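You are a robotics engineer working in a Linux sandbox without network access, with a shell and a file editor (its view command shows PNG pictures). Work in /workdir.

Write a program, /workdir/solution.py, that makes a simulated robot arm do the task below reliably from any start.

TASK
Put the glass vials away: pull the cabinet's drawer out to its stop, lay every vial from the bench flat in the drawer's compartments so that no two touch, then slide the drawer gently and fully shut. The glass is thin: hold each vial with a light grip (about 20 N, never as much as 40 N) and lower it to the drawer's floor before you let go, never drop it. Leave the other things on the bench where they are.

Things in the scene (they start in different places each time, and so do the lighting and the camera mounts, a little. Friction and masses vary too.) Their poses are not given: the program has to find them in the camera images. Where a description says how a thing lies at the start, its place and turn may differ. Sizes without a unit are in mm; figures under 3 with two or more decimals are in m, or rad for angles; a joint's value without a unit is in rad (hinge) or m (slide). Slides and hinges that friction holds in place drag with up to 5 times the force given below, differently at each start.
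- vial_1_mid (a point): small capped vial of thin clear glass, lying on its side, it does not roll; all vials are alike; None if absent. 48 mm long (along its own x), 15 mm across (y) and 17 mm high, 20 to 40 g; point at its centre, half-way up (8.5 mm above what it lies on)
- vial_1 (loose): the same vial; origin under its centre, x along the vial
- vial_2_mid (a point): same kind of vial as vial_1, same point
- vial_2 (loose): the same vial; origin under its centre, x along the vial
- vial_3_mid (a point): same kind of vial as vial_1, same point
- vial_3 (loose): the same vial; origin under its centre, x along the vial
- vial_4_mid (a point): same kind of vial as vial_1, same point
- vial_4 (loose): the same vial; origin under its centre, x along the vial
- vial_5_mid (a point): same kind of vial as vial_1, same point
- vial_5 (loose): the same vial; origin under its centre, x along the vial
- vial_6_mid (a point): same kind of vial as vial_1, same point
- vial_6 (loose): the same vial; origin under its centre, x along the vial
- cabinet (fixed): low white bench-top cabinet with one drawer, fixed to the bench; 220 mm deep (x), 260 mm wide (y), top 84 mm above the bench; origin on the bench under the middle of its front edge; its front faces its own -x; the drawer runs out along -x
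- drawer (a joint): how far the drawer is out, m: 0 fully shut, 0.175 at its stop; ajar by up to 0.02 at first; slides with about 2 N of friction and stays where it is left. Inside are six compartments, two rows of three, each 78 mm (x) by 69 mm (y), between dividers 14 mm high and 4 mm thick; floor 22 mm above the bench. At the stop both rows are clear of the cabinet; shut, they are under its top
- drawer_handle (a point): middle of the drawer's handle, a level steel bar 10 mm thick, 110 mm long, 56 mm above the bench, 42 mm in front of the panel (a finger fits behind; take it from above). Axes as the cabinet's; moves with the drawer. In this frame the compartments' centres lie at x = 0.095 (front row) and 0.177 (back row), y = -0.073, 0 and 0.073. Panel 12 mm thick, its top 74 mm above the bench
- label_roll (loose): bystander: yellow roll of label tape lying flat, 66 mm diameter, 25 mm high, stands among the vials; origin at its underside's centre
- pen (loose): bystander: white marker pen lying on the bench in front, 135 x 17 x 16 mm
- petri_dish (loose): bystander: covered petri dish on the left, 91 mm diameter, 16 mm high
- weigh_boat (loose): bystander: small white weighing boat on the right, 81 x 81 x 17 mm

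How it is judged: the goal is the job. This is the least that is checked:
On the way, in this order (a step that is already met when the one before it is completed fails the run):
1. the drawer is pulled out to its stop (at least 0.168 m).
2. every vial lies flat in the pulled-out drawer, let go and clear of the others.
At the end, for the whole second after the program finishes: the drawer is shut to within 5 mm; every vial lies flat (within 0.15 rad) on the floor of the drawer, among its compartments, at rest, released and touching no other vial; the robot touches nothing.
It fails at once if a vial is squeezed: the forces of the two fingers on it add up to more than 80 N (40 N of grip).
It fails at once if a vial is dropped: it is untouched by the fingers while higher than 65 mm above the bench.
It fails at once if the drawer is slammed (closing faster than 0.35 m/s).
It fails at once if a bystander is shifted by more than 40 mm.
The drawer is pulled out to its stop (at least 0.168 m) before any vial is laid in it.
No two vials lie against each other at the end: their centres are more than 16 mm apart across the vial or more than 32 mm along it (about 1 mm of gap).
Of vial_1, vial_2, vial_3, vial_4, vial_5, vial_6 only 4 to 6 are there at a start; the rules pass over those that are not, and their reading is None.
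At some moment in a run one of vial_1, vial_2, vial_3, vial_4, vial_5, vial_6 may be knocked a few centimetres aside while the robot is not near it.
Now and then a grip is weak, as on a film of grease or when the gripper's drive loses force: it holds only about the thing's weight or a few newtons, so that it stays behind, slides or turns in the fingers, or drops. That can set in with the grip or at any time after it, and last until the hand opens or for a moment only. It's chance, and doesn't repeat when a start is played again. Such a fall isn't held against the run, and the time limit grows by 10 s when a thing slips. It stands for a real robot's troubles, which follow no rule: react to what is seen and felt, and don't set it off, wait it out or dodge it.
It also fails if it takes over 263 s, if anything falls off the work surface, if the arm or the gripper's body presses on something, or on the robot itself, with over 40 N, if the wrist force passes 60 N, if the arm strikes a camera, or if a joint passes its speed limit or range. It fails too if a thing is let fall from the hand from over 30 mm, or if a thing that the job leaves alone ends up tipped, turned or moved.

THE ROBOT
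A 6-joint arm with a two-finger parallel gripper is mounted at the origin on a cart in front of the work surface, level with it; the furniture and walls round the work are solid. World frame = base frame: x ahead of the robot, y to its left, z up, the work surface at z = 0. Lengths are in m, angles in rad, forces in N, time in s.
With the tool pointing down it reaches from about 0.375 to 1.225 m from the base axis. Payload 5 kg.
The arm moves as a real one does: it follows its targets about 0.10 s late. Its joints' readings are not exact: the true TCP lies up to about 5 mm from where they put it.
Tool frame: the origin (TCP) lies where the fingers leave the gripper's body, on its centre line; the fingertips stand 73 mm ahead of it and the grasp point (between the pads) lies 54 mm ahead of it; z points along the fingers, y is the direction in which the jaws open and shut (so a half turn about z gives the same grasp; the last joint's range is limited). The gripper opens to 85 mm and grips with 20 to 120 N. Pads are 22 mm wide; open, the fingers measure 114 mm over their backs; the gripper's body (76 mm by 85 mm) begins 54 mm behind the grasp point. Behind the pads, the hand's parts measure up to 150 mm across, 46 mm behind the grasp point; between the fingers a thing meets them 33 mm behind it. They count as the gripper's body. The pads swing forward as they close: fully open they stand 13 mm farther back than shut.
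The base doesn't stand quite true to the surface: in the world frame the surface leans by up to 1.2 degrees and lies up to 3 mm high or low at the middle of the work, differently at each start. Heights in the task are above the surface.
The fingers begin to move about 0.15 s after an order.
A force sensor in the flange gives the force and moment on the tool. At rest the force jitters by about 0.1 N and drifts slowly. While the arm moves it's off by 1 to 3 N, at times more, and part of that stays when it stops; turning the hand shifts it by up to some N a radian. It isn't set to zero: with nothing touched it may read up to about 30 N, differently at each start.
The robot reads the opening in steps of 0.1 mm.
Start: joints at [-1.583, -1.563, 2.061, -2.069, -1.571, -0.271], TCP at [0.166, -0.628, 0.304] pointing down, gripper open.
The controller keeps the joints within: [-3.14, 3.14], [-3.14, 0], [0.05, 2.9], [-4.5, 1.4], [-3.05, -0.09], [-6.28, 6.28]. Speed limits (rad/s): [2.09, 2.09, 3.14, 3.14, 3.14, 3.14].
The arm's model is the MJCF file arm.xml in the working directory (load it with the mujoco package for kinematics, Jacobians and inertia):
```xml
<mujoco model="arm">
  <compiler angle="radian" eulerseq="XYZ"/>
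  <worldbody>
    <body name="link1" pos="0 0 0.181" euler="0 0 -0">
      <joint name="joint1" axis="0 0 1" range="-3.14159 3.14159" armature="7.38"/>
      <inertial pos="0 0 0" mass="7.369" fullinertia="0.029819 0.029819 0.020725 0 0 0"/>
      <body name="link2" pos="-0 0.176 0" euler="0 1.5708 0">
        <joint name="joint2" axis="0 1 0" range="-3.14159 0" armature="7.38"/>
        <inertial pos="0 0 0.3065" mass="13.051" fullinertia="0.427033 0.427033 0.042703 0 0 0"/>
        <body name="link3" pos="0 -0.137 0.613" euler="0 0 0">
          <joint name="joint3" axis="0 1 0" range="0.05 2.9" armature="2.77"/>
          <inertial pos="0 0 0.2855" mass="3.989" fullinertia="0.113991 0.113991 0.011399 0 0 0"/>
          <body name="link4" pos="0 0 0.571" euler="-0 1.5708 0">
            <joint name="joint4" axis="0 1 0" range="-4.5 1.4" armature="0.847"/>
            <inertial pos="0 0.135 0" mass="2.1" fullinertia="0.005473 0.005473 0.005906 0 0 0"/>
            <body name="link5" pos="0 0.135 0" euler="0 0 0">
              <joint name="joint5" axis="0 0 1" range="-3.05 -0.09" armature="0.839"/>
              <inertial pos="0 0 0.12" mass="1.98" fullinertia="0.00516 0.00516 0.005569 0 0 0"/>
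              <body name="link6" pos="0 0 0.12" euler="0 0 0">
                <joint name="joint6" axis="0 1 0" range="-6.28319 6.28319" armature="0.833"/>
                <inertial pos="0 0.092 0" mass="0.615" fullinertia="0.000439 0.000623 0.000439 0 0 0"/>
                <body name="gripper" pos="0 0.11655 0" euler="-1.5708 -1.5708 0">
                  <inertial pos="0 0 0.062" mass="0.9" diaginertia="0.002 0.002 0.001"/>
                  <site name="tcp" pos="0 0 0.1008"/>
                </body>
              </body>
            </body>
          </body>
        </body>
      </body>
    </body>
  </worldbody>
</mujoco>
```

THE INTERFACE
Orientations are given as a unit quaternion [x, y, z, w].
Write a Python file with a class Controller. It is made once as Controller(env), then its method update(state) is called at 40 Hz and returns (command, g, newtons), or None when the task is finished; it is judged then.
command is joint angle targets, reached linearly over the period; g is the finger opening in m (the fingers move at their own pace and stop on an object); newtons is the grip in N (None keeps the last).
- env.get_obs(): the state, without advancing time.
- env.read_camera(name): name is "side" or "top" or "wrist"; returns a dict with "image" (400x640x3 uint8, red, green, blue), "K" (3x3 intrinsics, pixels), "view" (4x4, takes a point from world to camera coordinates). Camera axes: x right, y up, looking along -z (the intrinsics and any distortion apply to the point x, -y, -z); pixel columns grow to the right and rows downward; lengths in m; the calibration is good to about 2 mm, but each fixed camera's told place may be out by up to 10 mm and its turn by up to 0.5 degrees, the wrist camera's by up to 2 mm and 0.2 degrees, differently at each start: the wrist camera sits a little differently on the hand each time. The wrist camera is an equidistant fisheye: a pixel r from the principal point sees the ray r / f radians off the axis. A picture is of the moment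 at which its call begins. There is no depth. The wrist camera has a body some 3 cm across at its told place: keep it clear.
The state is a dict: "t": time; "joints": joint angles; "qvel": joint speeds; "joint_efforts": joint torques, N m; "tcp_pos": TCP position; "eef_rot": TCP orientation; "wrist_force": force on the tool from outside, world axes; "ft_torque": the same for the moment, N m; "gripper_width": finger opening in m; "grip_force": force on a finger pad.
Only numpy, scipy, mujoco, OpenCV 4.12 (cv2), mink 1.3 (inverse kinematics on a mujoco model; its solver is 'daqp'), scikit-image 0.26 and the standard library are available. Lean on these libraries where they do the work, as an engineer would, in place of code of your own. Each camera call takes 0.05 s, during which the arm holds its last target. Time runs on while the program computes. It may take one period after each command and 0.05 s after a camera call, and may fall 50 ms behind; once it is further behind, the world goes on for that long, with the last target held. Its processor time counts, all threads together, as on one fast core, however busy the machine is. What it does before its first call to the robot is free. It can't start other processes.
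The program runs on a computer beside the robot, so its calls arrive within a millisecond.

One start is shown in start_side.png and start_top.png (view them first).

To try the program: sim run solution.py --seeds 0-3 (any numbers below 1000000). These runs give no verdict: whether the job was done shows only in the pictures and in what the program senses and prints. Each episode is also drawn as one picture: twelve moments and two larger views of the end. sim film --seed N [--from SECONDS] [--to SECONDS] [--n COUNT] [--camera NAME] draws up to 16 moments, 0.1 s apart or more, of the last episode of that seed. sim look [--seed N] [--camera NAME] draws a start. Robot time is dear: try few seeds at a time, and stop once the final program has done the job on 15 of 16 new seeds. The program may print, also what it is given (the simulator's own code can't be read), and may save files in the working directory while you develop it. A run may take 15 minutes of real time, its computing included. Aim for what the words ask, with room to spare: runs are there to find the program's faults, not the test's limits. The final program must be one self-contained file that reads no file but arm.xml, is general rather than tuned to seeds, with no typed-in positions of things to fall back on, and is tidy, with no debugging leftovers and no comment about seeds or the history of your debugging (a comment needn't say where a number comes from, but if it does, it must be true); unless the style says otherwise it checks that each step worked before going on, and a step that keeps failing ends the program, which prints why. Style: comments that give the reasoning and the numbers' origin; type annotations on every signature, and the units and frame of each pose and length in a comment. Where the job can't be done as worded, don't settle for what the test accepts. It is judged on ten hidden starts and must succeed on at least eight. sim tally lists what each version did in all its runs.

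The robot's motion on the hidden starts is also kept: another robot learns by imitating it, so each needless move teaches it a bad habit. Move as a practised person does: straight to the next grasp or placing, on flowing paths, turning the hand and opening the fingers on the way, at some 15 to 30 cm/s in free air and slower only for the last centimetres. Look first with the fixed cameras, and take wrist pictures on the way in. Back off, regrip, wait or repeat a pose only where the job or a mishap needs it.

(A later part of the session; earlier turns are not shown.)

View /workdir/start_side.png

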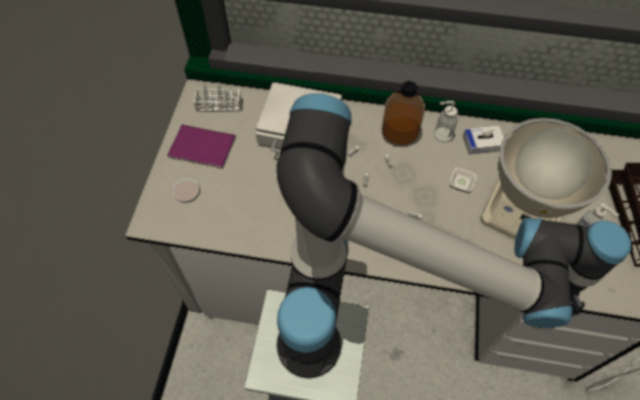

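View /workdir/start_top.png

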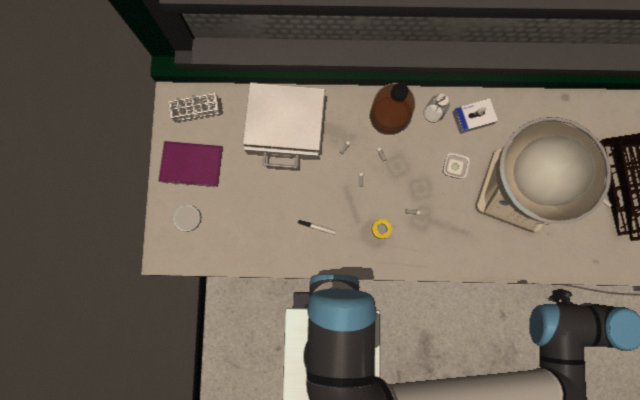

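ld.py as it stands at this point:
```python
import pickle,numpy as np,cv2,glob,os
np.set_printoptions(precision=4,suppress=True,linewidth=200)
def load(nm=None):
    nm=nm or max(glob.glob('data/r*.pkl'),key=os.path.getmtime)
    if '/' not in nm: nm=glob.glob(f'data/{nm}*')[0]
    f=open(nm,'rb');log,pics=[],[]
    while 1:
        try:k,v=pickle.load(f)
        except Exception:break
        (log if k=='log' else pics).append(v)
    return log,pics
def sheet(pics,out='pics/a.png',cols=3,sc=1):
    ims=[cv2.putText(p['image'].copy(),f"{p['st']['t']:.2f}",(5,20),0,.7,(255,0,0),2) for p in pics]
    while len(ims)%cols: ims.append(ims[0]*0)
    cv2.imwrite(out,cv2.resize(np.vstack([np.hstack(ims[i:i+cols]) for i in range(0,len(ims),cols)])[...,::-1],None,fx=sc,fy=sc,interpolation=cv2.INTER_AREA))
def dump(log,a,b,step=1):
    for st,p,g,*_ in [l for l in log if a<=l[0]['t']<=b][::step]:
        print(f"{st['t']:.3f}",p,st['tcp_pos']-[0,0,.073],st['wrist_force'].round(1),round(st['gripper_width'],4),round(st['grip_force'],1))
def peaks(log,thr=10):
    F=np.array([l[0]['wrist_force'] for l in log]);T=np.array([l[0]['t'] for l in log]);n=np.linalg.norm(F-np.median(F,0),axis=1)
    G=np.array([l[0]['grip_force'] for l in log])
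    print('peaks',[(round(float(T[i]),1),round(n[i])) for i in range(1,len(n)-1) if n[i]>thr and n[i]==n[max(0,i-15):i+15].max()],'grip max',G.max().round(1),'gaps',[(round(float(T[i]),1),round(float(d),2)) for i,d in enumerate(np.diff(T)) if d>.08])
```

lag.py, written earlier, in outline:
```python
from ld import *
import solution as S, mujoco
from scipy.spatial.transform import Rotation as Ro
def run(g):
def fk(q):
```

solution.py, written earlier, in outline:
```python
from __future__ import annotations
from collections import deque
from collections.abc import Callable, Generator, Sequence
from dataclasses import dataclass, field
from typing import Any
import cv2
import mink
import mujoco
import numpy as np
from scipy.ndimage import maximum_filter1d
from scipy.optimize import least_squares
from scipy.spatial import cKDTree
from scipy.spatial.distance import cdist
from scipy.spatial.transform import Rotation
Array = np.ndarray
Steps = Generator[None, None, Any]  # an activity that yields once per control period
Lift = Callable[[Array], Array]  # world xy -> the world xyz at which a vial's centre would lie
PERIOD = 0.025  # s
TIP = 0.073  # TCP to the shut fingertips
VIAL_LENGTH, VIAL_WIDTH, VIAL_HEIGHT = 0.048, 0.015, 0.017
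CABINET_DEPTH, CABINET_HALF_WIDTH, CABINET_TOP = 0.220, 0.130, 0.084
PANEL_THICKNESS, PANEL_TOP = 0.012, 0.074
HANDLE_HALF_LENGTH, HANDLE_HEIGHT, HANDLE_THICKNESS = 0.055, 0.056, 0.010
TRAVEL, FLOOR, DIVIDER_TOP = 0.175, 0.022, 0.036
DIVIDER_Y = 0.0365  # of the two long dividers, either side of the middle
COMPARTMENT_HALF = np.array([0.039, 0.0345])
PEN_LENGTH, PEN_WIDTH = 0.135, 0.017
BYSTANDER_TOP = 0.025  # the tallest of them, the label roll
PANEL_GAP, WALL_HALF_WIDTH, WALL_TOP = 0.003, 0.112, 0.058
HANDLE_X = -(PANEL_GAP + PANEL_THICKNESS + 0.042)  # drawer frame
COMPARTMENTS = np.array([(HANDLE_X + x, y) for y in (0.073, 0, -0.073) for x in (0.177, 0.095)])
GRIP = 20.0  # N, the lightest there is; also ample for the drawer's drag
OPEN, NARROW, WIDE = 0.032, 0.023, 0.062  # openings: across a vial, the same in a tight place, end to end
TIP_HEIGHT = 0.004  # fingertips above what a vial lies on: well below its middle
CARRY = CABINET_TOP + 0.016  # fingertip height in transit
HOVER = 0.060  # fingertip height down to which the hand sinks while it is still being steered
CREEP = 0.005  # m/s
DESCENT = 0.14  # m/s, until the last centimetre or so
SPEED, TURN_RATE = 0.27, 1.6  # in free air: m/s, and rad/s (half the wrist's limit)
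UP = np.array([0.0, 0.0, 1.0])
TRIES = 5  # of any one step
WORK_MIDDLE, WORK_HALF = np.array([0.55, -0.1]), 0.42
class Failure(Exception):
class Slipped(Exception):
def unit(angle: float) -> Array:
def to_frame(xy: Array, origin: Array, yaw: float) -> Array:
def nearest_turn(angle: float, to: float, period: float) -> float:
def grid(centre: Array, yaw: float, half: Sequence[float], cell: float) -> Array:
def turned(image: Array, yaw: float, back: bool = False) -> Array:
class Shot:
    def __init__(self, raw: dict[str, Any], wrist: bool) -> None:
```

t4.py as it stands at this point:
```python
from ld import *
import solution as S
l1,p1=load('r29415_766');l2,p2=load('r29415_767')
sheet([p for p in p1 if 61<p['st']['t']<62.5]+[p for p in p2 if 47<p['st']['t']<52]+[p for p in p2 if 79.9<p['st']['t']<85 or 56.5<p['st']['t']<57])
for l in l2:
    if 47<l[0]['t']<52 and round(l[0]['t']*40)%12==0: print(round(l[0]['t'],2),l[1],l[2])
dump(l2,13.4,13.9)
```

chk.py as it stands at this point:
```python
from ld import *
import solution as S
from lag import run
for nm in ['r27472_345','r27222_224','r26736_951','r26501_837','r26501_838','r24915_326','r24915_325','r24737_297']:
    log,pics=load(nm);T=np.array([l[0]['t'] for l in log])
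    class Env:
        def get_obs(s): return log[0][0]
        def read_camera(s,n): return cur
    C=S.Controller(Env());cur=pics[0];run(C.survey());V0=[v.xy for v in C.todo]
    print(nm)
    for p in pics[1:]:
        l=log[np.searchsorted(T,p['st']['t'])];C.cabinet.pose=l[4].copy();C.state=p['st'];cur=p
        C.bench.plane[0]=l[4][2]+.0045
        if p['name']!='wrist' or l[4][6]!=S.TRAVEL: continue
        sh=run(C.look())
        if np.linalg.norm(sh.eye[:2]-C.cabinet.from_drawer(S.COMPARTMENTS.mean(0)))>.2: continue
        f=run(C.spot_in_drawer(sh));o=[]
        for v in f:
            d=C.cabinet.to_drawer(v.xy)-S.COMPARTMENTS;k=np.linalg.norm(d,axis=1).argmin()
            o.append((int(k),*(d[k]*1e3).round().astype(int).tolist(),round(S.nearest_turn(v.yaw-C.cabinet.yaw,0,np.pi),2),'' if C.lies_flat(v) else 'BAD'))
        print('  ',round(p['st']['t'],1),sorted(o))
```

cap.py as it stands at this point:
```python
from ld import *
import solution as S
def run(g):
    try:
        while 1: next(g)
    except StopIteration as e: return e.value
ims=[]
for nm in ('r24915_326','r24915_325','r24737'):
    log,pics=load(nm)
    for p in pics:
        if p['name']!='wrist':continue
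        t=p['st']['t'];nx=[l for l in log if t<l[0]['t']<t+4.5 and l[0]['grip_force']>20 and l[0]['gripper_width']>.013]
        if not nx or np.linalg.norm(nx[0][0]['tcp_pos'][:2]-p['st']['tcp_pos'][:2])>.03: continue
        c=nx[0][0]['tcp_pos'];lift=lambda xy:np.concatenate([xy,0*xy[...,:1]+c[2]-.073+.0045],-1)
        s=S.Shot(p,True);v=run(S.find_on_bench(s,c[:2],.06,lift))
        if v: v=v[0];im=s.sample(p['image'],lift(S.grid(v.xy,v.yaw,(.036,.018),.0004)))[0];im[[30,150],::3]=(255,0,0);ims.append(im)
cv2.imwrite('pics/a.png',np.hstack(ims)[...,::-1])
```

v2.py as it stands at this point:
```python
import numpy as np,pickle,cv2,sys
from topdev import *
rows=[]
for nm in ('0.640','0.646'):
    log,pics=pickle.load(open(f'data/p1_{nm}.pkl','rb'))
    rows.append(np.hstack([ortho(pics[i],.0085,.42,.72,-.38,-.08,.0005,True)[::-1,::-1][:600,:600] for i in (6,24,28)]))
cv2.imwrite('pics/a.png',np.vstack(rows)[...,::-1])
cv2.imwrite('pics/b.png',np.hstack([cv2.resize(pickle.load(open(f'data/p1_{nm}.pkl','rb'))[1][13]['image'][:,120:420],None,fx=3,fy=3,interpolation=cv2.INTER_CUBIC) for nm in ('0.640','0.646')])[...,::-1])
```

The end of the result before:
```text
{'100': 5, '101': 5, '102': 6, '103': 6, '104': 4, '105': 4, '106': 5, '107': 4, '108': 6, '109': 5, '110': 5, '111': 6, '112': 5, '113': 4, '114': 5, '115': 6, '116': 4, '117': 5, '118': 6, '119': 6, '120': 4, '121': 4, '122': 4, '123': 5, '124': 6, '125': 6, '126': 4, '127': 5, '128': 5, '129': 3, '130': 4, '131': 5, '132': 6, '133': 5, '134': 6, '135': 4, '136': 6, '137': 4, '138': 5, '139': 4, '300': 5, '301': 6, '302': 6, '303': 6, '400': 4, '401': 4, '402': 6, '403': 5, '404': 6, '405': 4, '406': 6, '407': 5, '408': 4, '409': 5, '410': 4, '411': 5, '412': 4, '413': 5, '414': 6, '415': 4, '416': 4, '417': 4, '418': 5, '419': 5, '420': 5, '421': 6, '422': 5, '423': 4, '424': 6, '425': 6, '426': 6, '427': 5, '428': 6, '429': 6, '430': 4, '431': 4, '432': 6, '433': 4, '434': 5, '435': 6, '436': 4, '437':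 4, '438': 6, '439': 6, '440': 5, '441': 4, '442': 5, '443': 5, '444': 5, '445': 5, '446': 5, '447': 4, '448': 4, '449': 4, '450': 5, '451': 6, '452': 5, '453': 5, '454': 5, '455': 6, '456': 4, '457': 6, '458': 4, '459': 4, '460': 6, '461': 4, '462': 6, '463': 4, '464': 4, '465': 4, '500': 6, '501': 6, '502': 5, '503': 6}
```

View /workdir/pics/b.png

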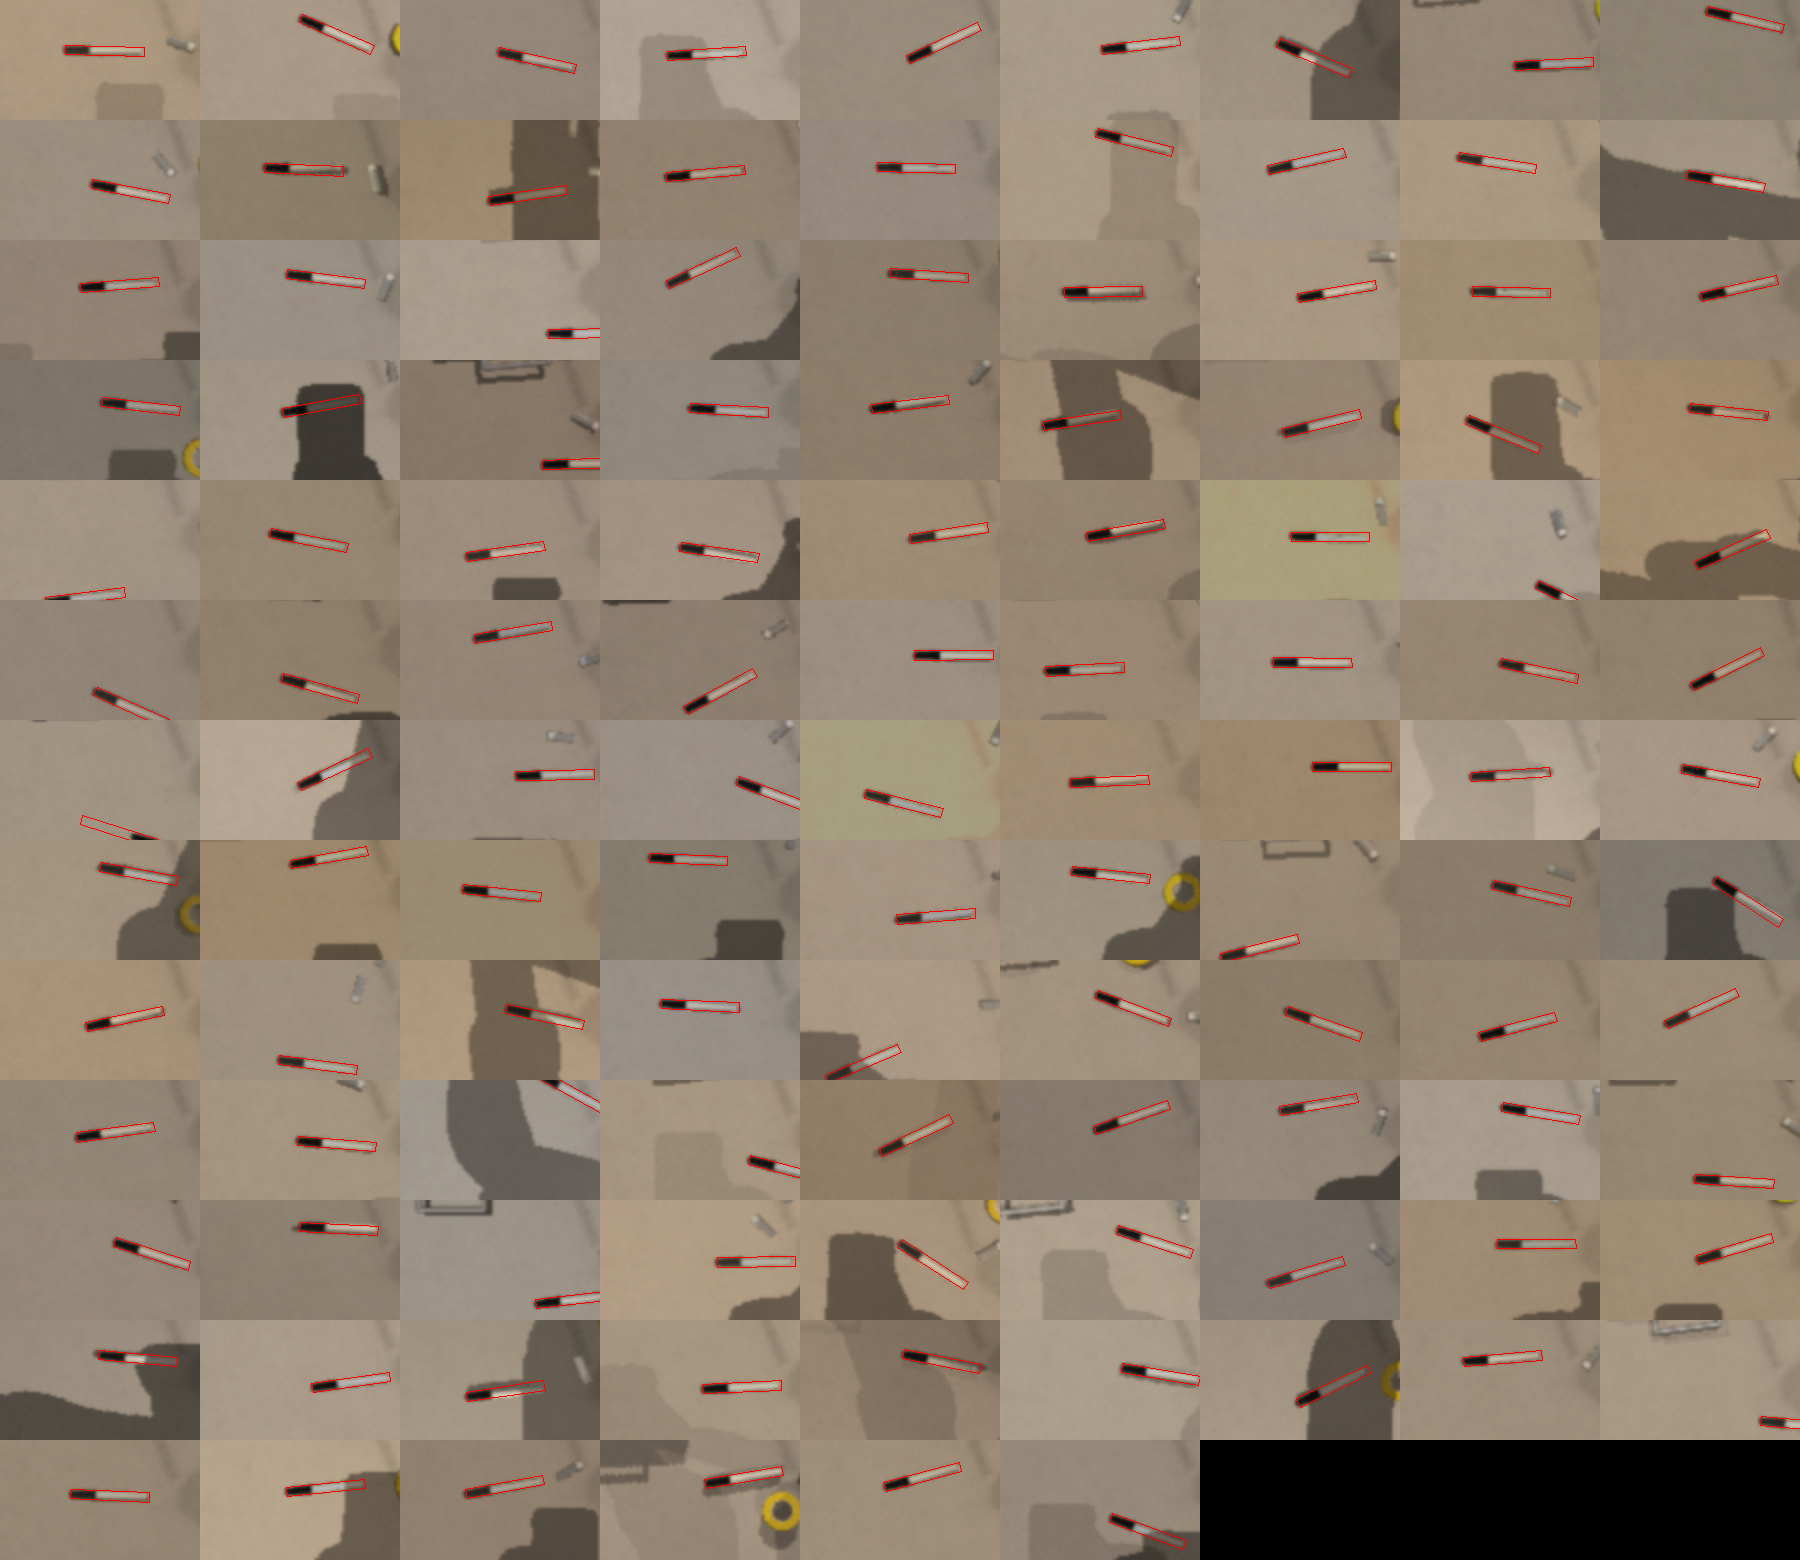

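```bash
cd /workdir && cat > cr.py <<'EOF'
from ld import *
import solution as S, time
from lag import run
ims=[];tm=[]
for nm in ['r30063_57','r29415_766','r29415_767','r27472_345','r27222_224','r26736_951','r26501_837','r26501_838','r24915_326','r24915_325','r24737_297']:
    log,pics=load(nm);T=np.array([l[0]['t'] for l in log])
    class Env:
        def get_obs(s): return log[0][0]
        def read_camera(s,n): return cur
    C=S.Controller(Env());cur=pics[0];run(C.survey());P=np.array([l[4] for l in log if l[4] is not None]);TT=T[-len(P):]
    C.register(P[np.searchsorted(TT,TT[1:][np.abs(np.diff(P[:,4]))>0][-1])][:2]-P[0][:2])
    print(nm);nb=[]
    for p in pics[1:]:
        if p['name']!='wrist': continue
        t=p['st']['t'];l=log[min(np.searchsorted(T,t),len(log)-1)];cur=p
        goal=log[min(np.searchsorted(T,t+1.2),len(log)-1)][1][:2]
        C.cabinet.pose=l[4].copy();C.state=p['st'];C.bench.plane[0]=l[4][2]+.004
        sh=run(C.look());a=run(C.spot_on_bench(sh,goal,.11));t0=time.time();b=run(C.spot_on_bench(sh,goal,.11,True));tm.append(time.time()-t0)
        new=[v for v in b if all(np.linalg.norm(v.xy-w.xy)>.01 for w in a)]
        for v in new:
            print('  ',round(t,1),'crowded only',v.xy,round(v.yaw,2),v.cut_off,round(v.slant,2))
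            if not v.cut_off: ims.append(cv2.putText(sh.sample(p['image'],C.on_bench(S.grid(v.xy,v.yaw,(.05,.04),.0005)))[0],f'{t:.1f}',(2,12),0,.4,(255,0,0)));cv2.rectangle(ims[-1],(65,52),(95,148),(255,0,0))
        for v in (a or b):
            if np.linalg.norm(v.xy-p['st']['tcp_pos'][:2])<.025:
                g=C.glass_beside(sh,v);nb.append((round(t,1),len(g),round(S.clearance(g,v.xy,v.yaw,.004,.032),3))) if len(g) else None
    print('   beside',nb)
while len(ims)%10: ims.append(ims[0]*0)
cv2.imwrite('pics/a.png',np.vstack([np.hstack(ims[i:i+10]) for i in range(0,len(ims),10)])[...,::-1]);print(np.mean(tm),max(tm))
EOF
python cr.py
```

View /workdir/pics/a.png

```text
r30063_57
   22.8 crowded only [ 0.585  -0.1513] 1.09 True 0.98
   22.8 crowded only [ 0.5984 -0.1355] 0.91 False 0.93
   23.7 crowded only [ 0.5937 -0.1332] 0.85 False 0.37
   32.6 crowded only [ 0.563  -0.1612] 3.1 False 0.9
   32.6 crowded only [ 0.5805 -0.1543] -2.49 False 0.92
   32.6 crowded only [ 0.5969 -0.1388] 0.86 False 0.91
   33.0 crowded only [ 0.5605 -0.1584] 3.09 False 0.3
   33.0 crowded only [ 0.597  -0.1326] 0.85 False 0.36
   33.5 crowded only [ 0.5967 -0.1309] 0.85 False 0.32
   33.7 crowded only [ 0.5966 -0.1307] 0.85 False 0.33
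   33.8 crowded only [ 0.5965 -0.1308] 0.86 False 0.33
   34.9 crowded only [ 0.5947 -0.1328] 0.85 False 0.06
   beside [(33.5, 103, 0.019), (33.7, 97, 0.019), (33.8, 112, 0.019)]
r29415_766
   27.5 crowded only [ 0.5156 -0.3642] -2.52 False 1.21
   28.0 crowded only [ 0.5145 -0.3635] -2.52 False 0.66
   61.1 crowded only [ 0.6358 -0.0688] 2.57 True 0.82
   beside []
r29415_767
   3.8 crowded only [0.5682 0.0381] 2.72 True 0.4
   4.2 crowded only [0.5885 0.1344] 1.59 True 0.49
   10.4 crowded only [ 0.3417 -0.1424] 2.08 True 0.33
   10.4 crowded only [ 0.3781 -0.074 ] 1.19 False 0.06
   10.4 crowded only [ 0.3993 -0.0711] 2.59 False 0.15
   10.4 crowded only [ 0.4805 -0.0344] 1.24 False 0.52
   10.4 crowded only [ 0.4914 -0.0218] 2.98 False 0.58
   10.4 crowded only [ 0.5179 -0.0286] -2.63 False 0.68
   10.8 crowded only [ 0.3364 -0.1792] 2.42 False 0.33
   10.8 crowded only [ 0.3476 -0.1608] 1.84 False 0.24
   10.8 crowded only [ 0.3543 -0.1237] 1.02 False 0.07
   10.8 crowded only [ 0.4188 -0.0007] 1.64 True 0.55
   10.8 crowded only [ 0.4925 -0.0501] -2.84 True 0.63
   10.8 crowded only [ 0.5113 -0.043 ] -2.73 True 0.72
   20.0 crowded only [ 0.4356 -0.0647] -2.89 True 0.54
   20.4 crowded only [ 0.3447 -0.1542] 1.13 False 0.54
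   20.4 crowded only [ 0.3512 -0.1437] 1.23 False 0.49
   20.4 crowded only [ 0.3677 -0.1099] 0.99 False 0.33
   20.4 crowded only [ 0.4485 -0.2068] 1.43 False 0.8
   20.4 crowded only [ 0.474  -0.1593] 2.25 True 0.68
   20.9 crowded only [ 0.3355 -0.1868] -2.95 False 0.36
   20.9 crowded only [ 0.4154 -0.0497] -2.61 False 0.39
   20.9 crowded only [ 0.4507 -0.0515] -3.04 False 0.52
   20.9 crowded only [ 0.4781 -0.1085] -2.94 False 0.57
   20.9 crowded only [ 0.4763 -0.2253] 1.65 True 0.77
   20.9 crowded only [ 0.4977 -0.2449] 1.06 True 0.9
   22.8 crowded only [ 0.3279 -0.177 ] 1.16 False 0.46
   22.8 crowded only [ 0.3662 -0.2717] 1.06 True 1.02
   22.8 crowded only [ 0.4145 -0.0532] -2.73 False 0.51
   22.8 crowded only [ 0.4528 -0.0502] -2.81 False 0.72
   22.8 crowded only [ 0.4773 -0.1101] -2.97 False 0.78
   23.3 crowded only [ 0.3292 -0.1705] 1.2 False 0.4
   23.3 crowded only [ 0.4545 -0.0502] -2.93 False 0.47
   23.3 crowded only [ 0.4729 -0.1823] 1.26 True 0.69
   23.3 crowded only [ 0.4894 -0.1085] 2.51 True 0.61
   23.8 crowded only [ 0.3432 -0.1815] 1.96 False 0.33
   23.8 crowded only [ 0.4157 -0.0497] -2.63 False 0.37
   23.8 crowded only [ 0.4764 -0.1074] -2.93 False 0.55
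   23.8 crowded only [ 0.4733 -0.2122] 2.11 True 0.71
   31.1 crowded only [ 0.4142 -0.2347] 2.73 True 0.42
   31.5 crowded only [ 0.4087 -0.2622] -2.96 True 0.22
   31.5 crowded only [ 0.413  -0.2479] 1.22 False 0.18
   31.5 crowded only [ 0.4307 -0.234 ] -2.65 False 0.11
   31.5 crowded only [ 0.4419 -0.2288] -3.05 False 0.08
   31.5 crowded only [ 0.4881 -0.1108] 2.59 True 0.61
   31.5 crowded only [ 0.4951 -0.2551] 2.41 False 0.19
   31.5 crowded only [ 0.5151 -0.2677] -2.38 False 0.29
   31.5 crowded only [ 0.5717 -0.2241] 1.37 True 0.53
   31.5 crowded only [ 0.5776 -0.2471] 2.86 False 0.55
   31.5 crowded only [ 0.5858 -0.1977] -2.51 True 0.62
   31.5 crowded only [ 0.6103 -0.2813] -2.8 False 0.72
   38.4 crowded only [ 0.4083 -0.2593] -2.44 False 0.43
   38.4 crowded only [ 0.4179 -0.2511] -2.77 False 0.38
   38.4 crowded only [ 0.5756 -0.2311] 2.83 True 0.62
   38.9 crowded only [ 0.4057 -0.3464] 1.75 False 0.44
   38.9 crowded only [ 0.5065 -0.2824] 1.85 False 0.28
   39.4 crowded only [ 0.4011 -0.3419] 1.75 False 0.52
   50.8 crowded only [ 0.457  -0.4326] 1.55 False 0.53
   50.8 crowded only [ 0.543 -0.24 ] -3.14 False 0.58
   50.8 crowded only [ 0.587  -0.2428] 2.07 False 0.73
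   50.8 crowded only [ 0.6265 -0.3381] 1.04 True 0.77
   51.4 crowded only [ 0.547 -0.238] 3.05 False 0.55
   51.4 crowded only [ 0.5872 -0.2422] 2.08 False 0.68
   51.4 crowded only [ 0.6259 -0.3293] 1.31 True 0.74
   56.6 crowded only [ 0.5494 -0.2383] 3.08 False 0.42
   56.6 crowded only [ 0.6047 -0.2694] 2.26 True 0.56
   57.1 crowded only [ 0.4812 -0.367 ] -2.41 False 0.49
   57.1 crowded only [ 0.5886 -0.4117] 1.12 True 0.69
   57.1 crowded only [ 0.6276 -0.3066] 2.24 False 0.47
   57.5 crowded only [ 0.4904 -0.3611] -3.07 True 0.57
   64.3 crowded only [ 0.7912 -0.0607] 1.23 False 0.86
   74.1 crowded only [ 0.6083 -0.0223] 2.75 True 0.51
   74.1 crowded only [ 0.6105 -0.1519] 1.01 False 0.06
   74.1 crowded only [ 0.6555 -0.0344] 3.11 True 0.48
   74.1 crowded only [ 0.6967 -0.0553] 2.79 True 0.5
   74.1 crowded only [ 0.7861 -0.0398] -2.47 True 0.84
   74.5 crowded only [ 0.5924 -0.1924] 1.2 False 0.41
   74.5 crowded only [ 0.6109 -0.15  ] 1.1 False 0.22
   74.5 crowded only [ 0.6167 -0.0243] 2.74 True 0.34
   74.5 crowded only [ 0.6529 -0.0348] 3.02 False 0.36
   74.5 crowded only [ 0.6572 -0.1585] 2.39 False 0.35
   74.5 crowded only [ 0.675  -0.0367] -2.91 False 0.42
   beside []
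r27472_345
   20.1 crowded only [ 0.4864 -0.0493] -2.91 False 0.62
   beside []
r27222_224
   2.8 crowded only [ 0.518  -0.0599] 2.86 True 1.06
   2.8 crowded only [ 0.5319 -0.0652] 2.78 True 1.05
   3.2 crowded only [0.619 0.006] 2.55 True 1.08
   10.8 crowded only [0.5935 0.1702] 1.75 True 1.5
   10.8 crowded only [0.6236 0.0377] 2.33 True 0.94
   11.2 crowded only [0.5353 0.1562] 2.04 True 1.19
   11.5 crowded only [0.5226 0.1516] 2.98 True 0.94
   17.7 crowded only [ 0.6782 -0.2399] 2.38 False 0.81
   21.4 crowded only [0.7405 0.2331] 1.2 True 0.95
   33.4 crowded only [ 0.5098 -0.262 ] -3.12 False 0.77
   40.5 crowded only [ 0.6816 -0.2455] 2.43 False 0.69
   40.9 crowded only [ 0.6251 -0.3476] 2.46 False 0.69
   40.9 crowded only [ 0.7831 -0.3349] -2.92 True 0.98
   55.7 crowded only [ 0.3014 -0.4627] 2.12 False 0.17
   55.7 crowded only [ 0.462  -0.2694] 1.89 True 0.98
   55.7 crowded only [ 0.466 -0.284] 2.05 True 0.94
   beside [(40.9, 9, 0.033)]
r26736_951
   18.2 crowded only [ 0.426 -0.101] 2.72 False 0.2
   33.8 crowded only [ 0.5389 -0.2895] -3.1 True 0.43
   40.0 crowded only [ 0.472  -0.3769] 2.71 False 1.29
   beside [(41.0, 75, 0.027), (43.8, 80, 0.027)]
r26501_837
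   beside []
r26501_838
   3.9 crowded only [0.5044 0.0461] 2.95 False 0.3
   3.9 crowded only [0.6018 0.0516] -2.5 True 0.34
   beside []
r24915_326
   18.7 crowded only [ 0.5176 -0.2747] 1.07 False 1.22
   19.6 crowded only [ 0.5074 -0.2676] 1.17 False 0.61
   beside []
r24915_325
   4.0 crowded only [0.5203 0.0777] 2.88 False 0.34
   4.0 crowded only [0.5367 0.2115] 2.21 True 0.85
   4.0 crowded only [0.5575 0.0728] 2.95 False 0.3
   4.0 crowded only [0.6151 0.0669] 1.45 True 0.36
   4.4 crowded only [0.5664 0.275 ] 2.95 True 0.86
   21.8 crowded only [ 0.5875 -0.1756] 2.19 False 0.4
   21.8 crowded only [ 0.7115 -0.1802] -2.52 True 0.75
   21.8 crowded only [ 0.7283 -0.1522] 2.75 True 0.87
   30.7 crowded only [ 0.5612 -0.1367] 2.52 False 0.62
   31.1 crowded only [ 0.5731 -0.1373] 1.64 True 0.77
   38.9 crowded only [ 0.5835 -0.2442] 1.49 False 0.54
   beside [(4.0, 30, 0.019), (4.0, 386, 0.011)]
r24737_297
   25.1 crowded only [ 0.4187 -0.0355] -2.87 True 0.56
   25.1 crowded only [ 0.5213 -0.1584] 1.63 False 1.02
   25.1 crowded only [ 0.5277 -0.1745] 1.57 False 1.1
   32.7 crowded only [ 0.582  -0.1825] 1.99 False 1.16
   beside []
0.07097374829720324 0.19804763793945312
```

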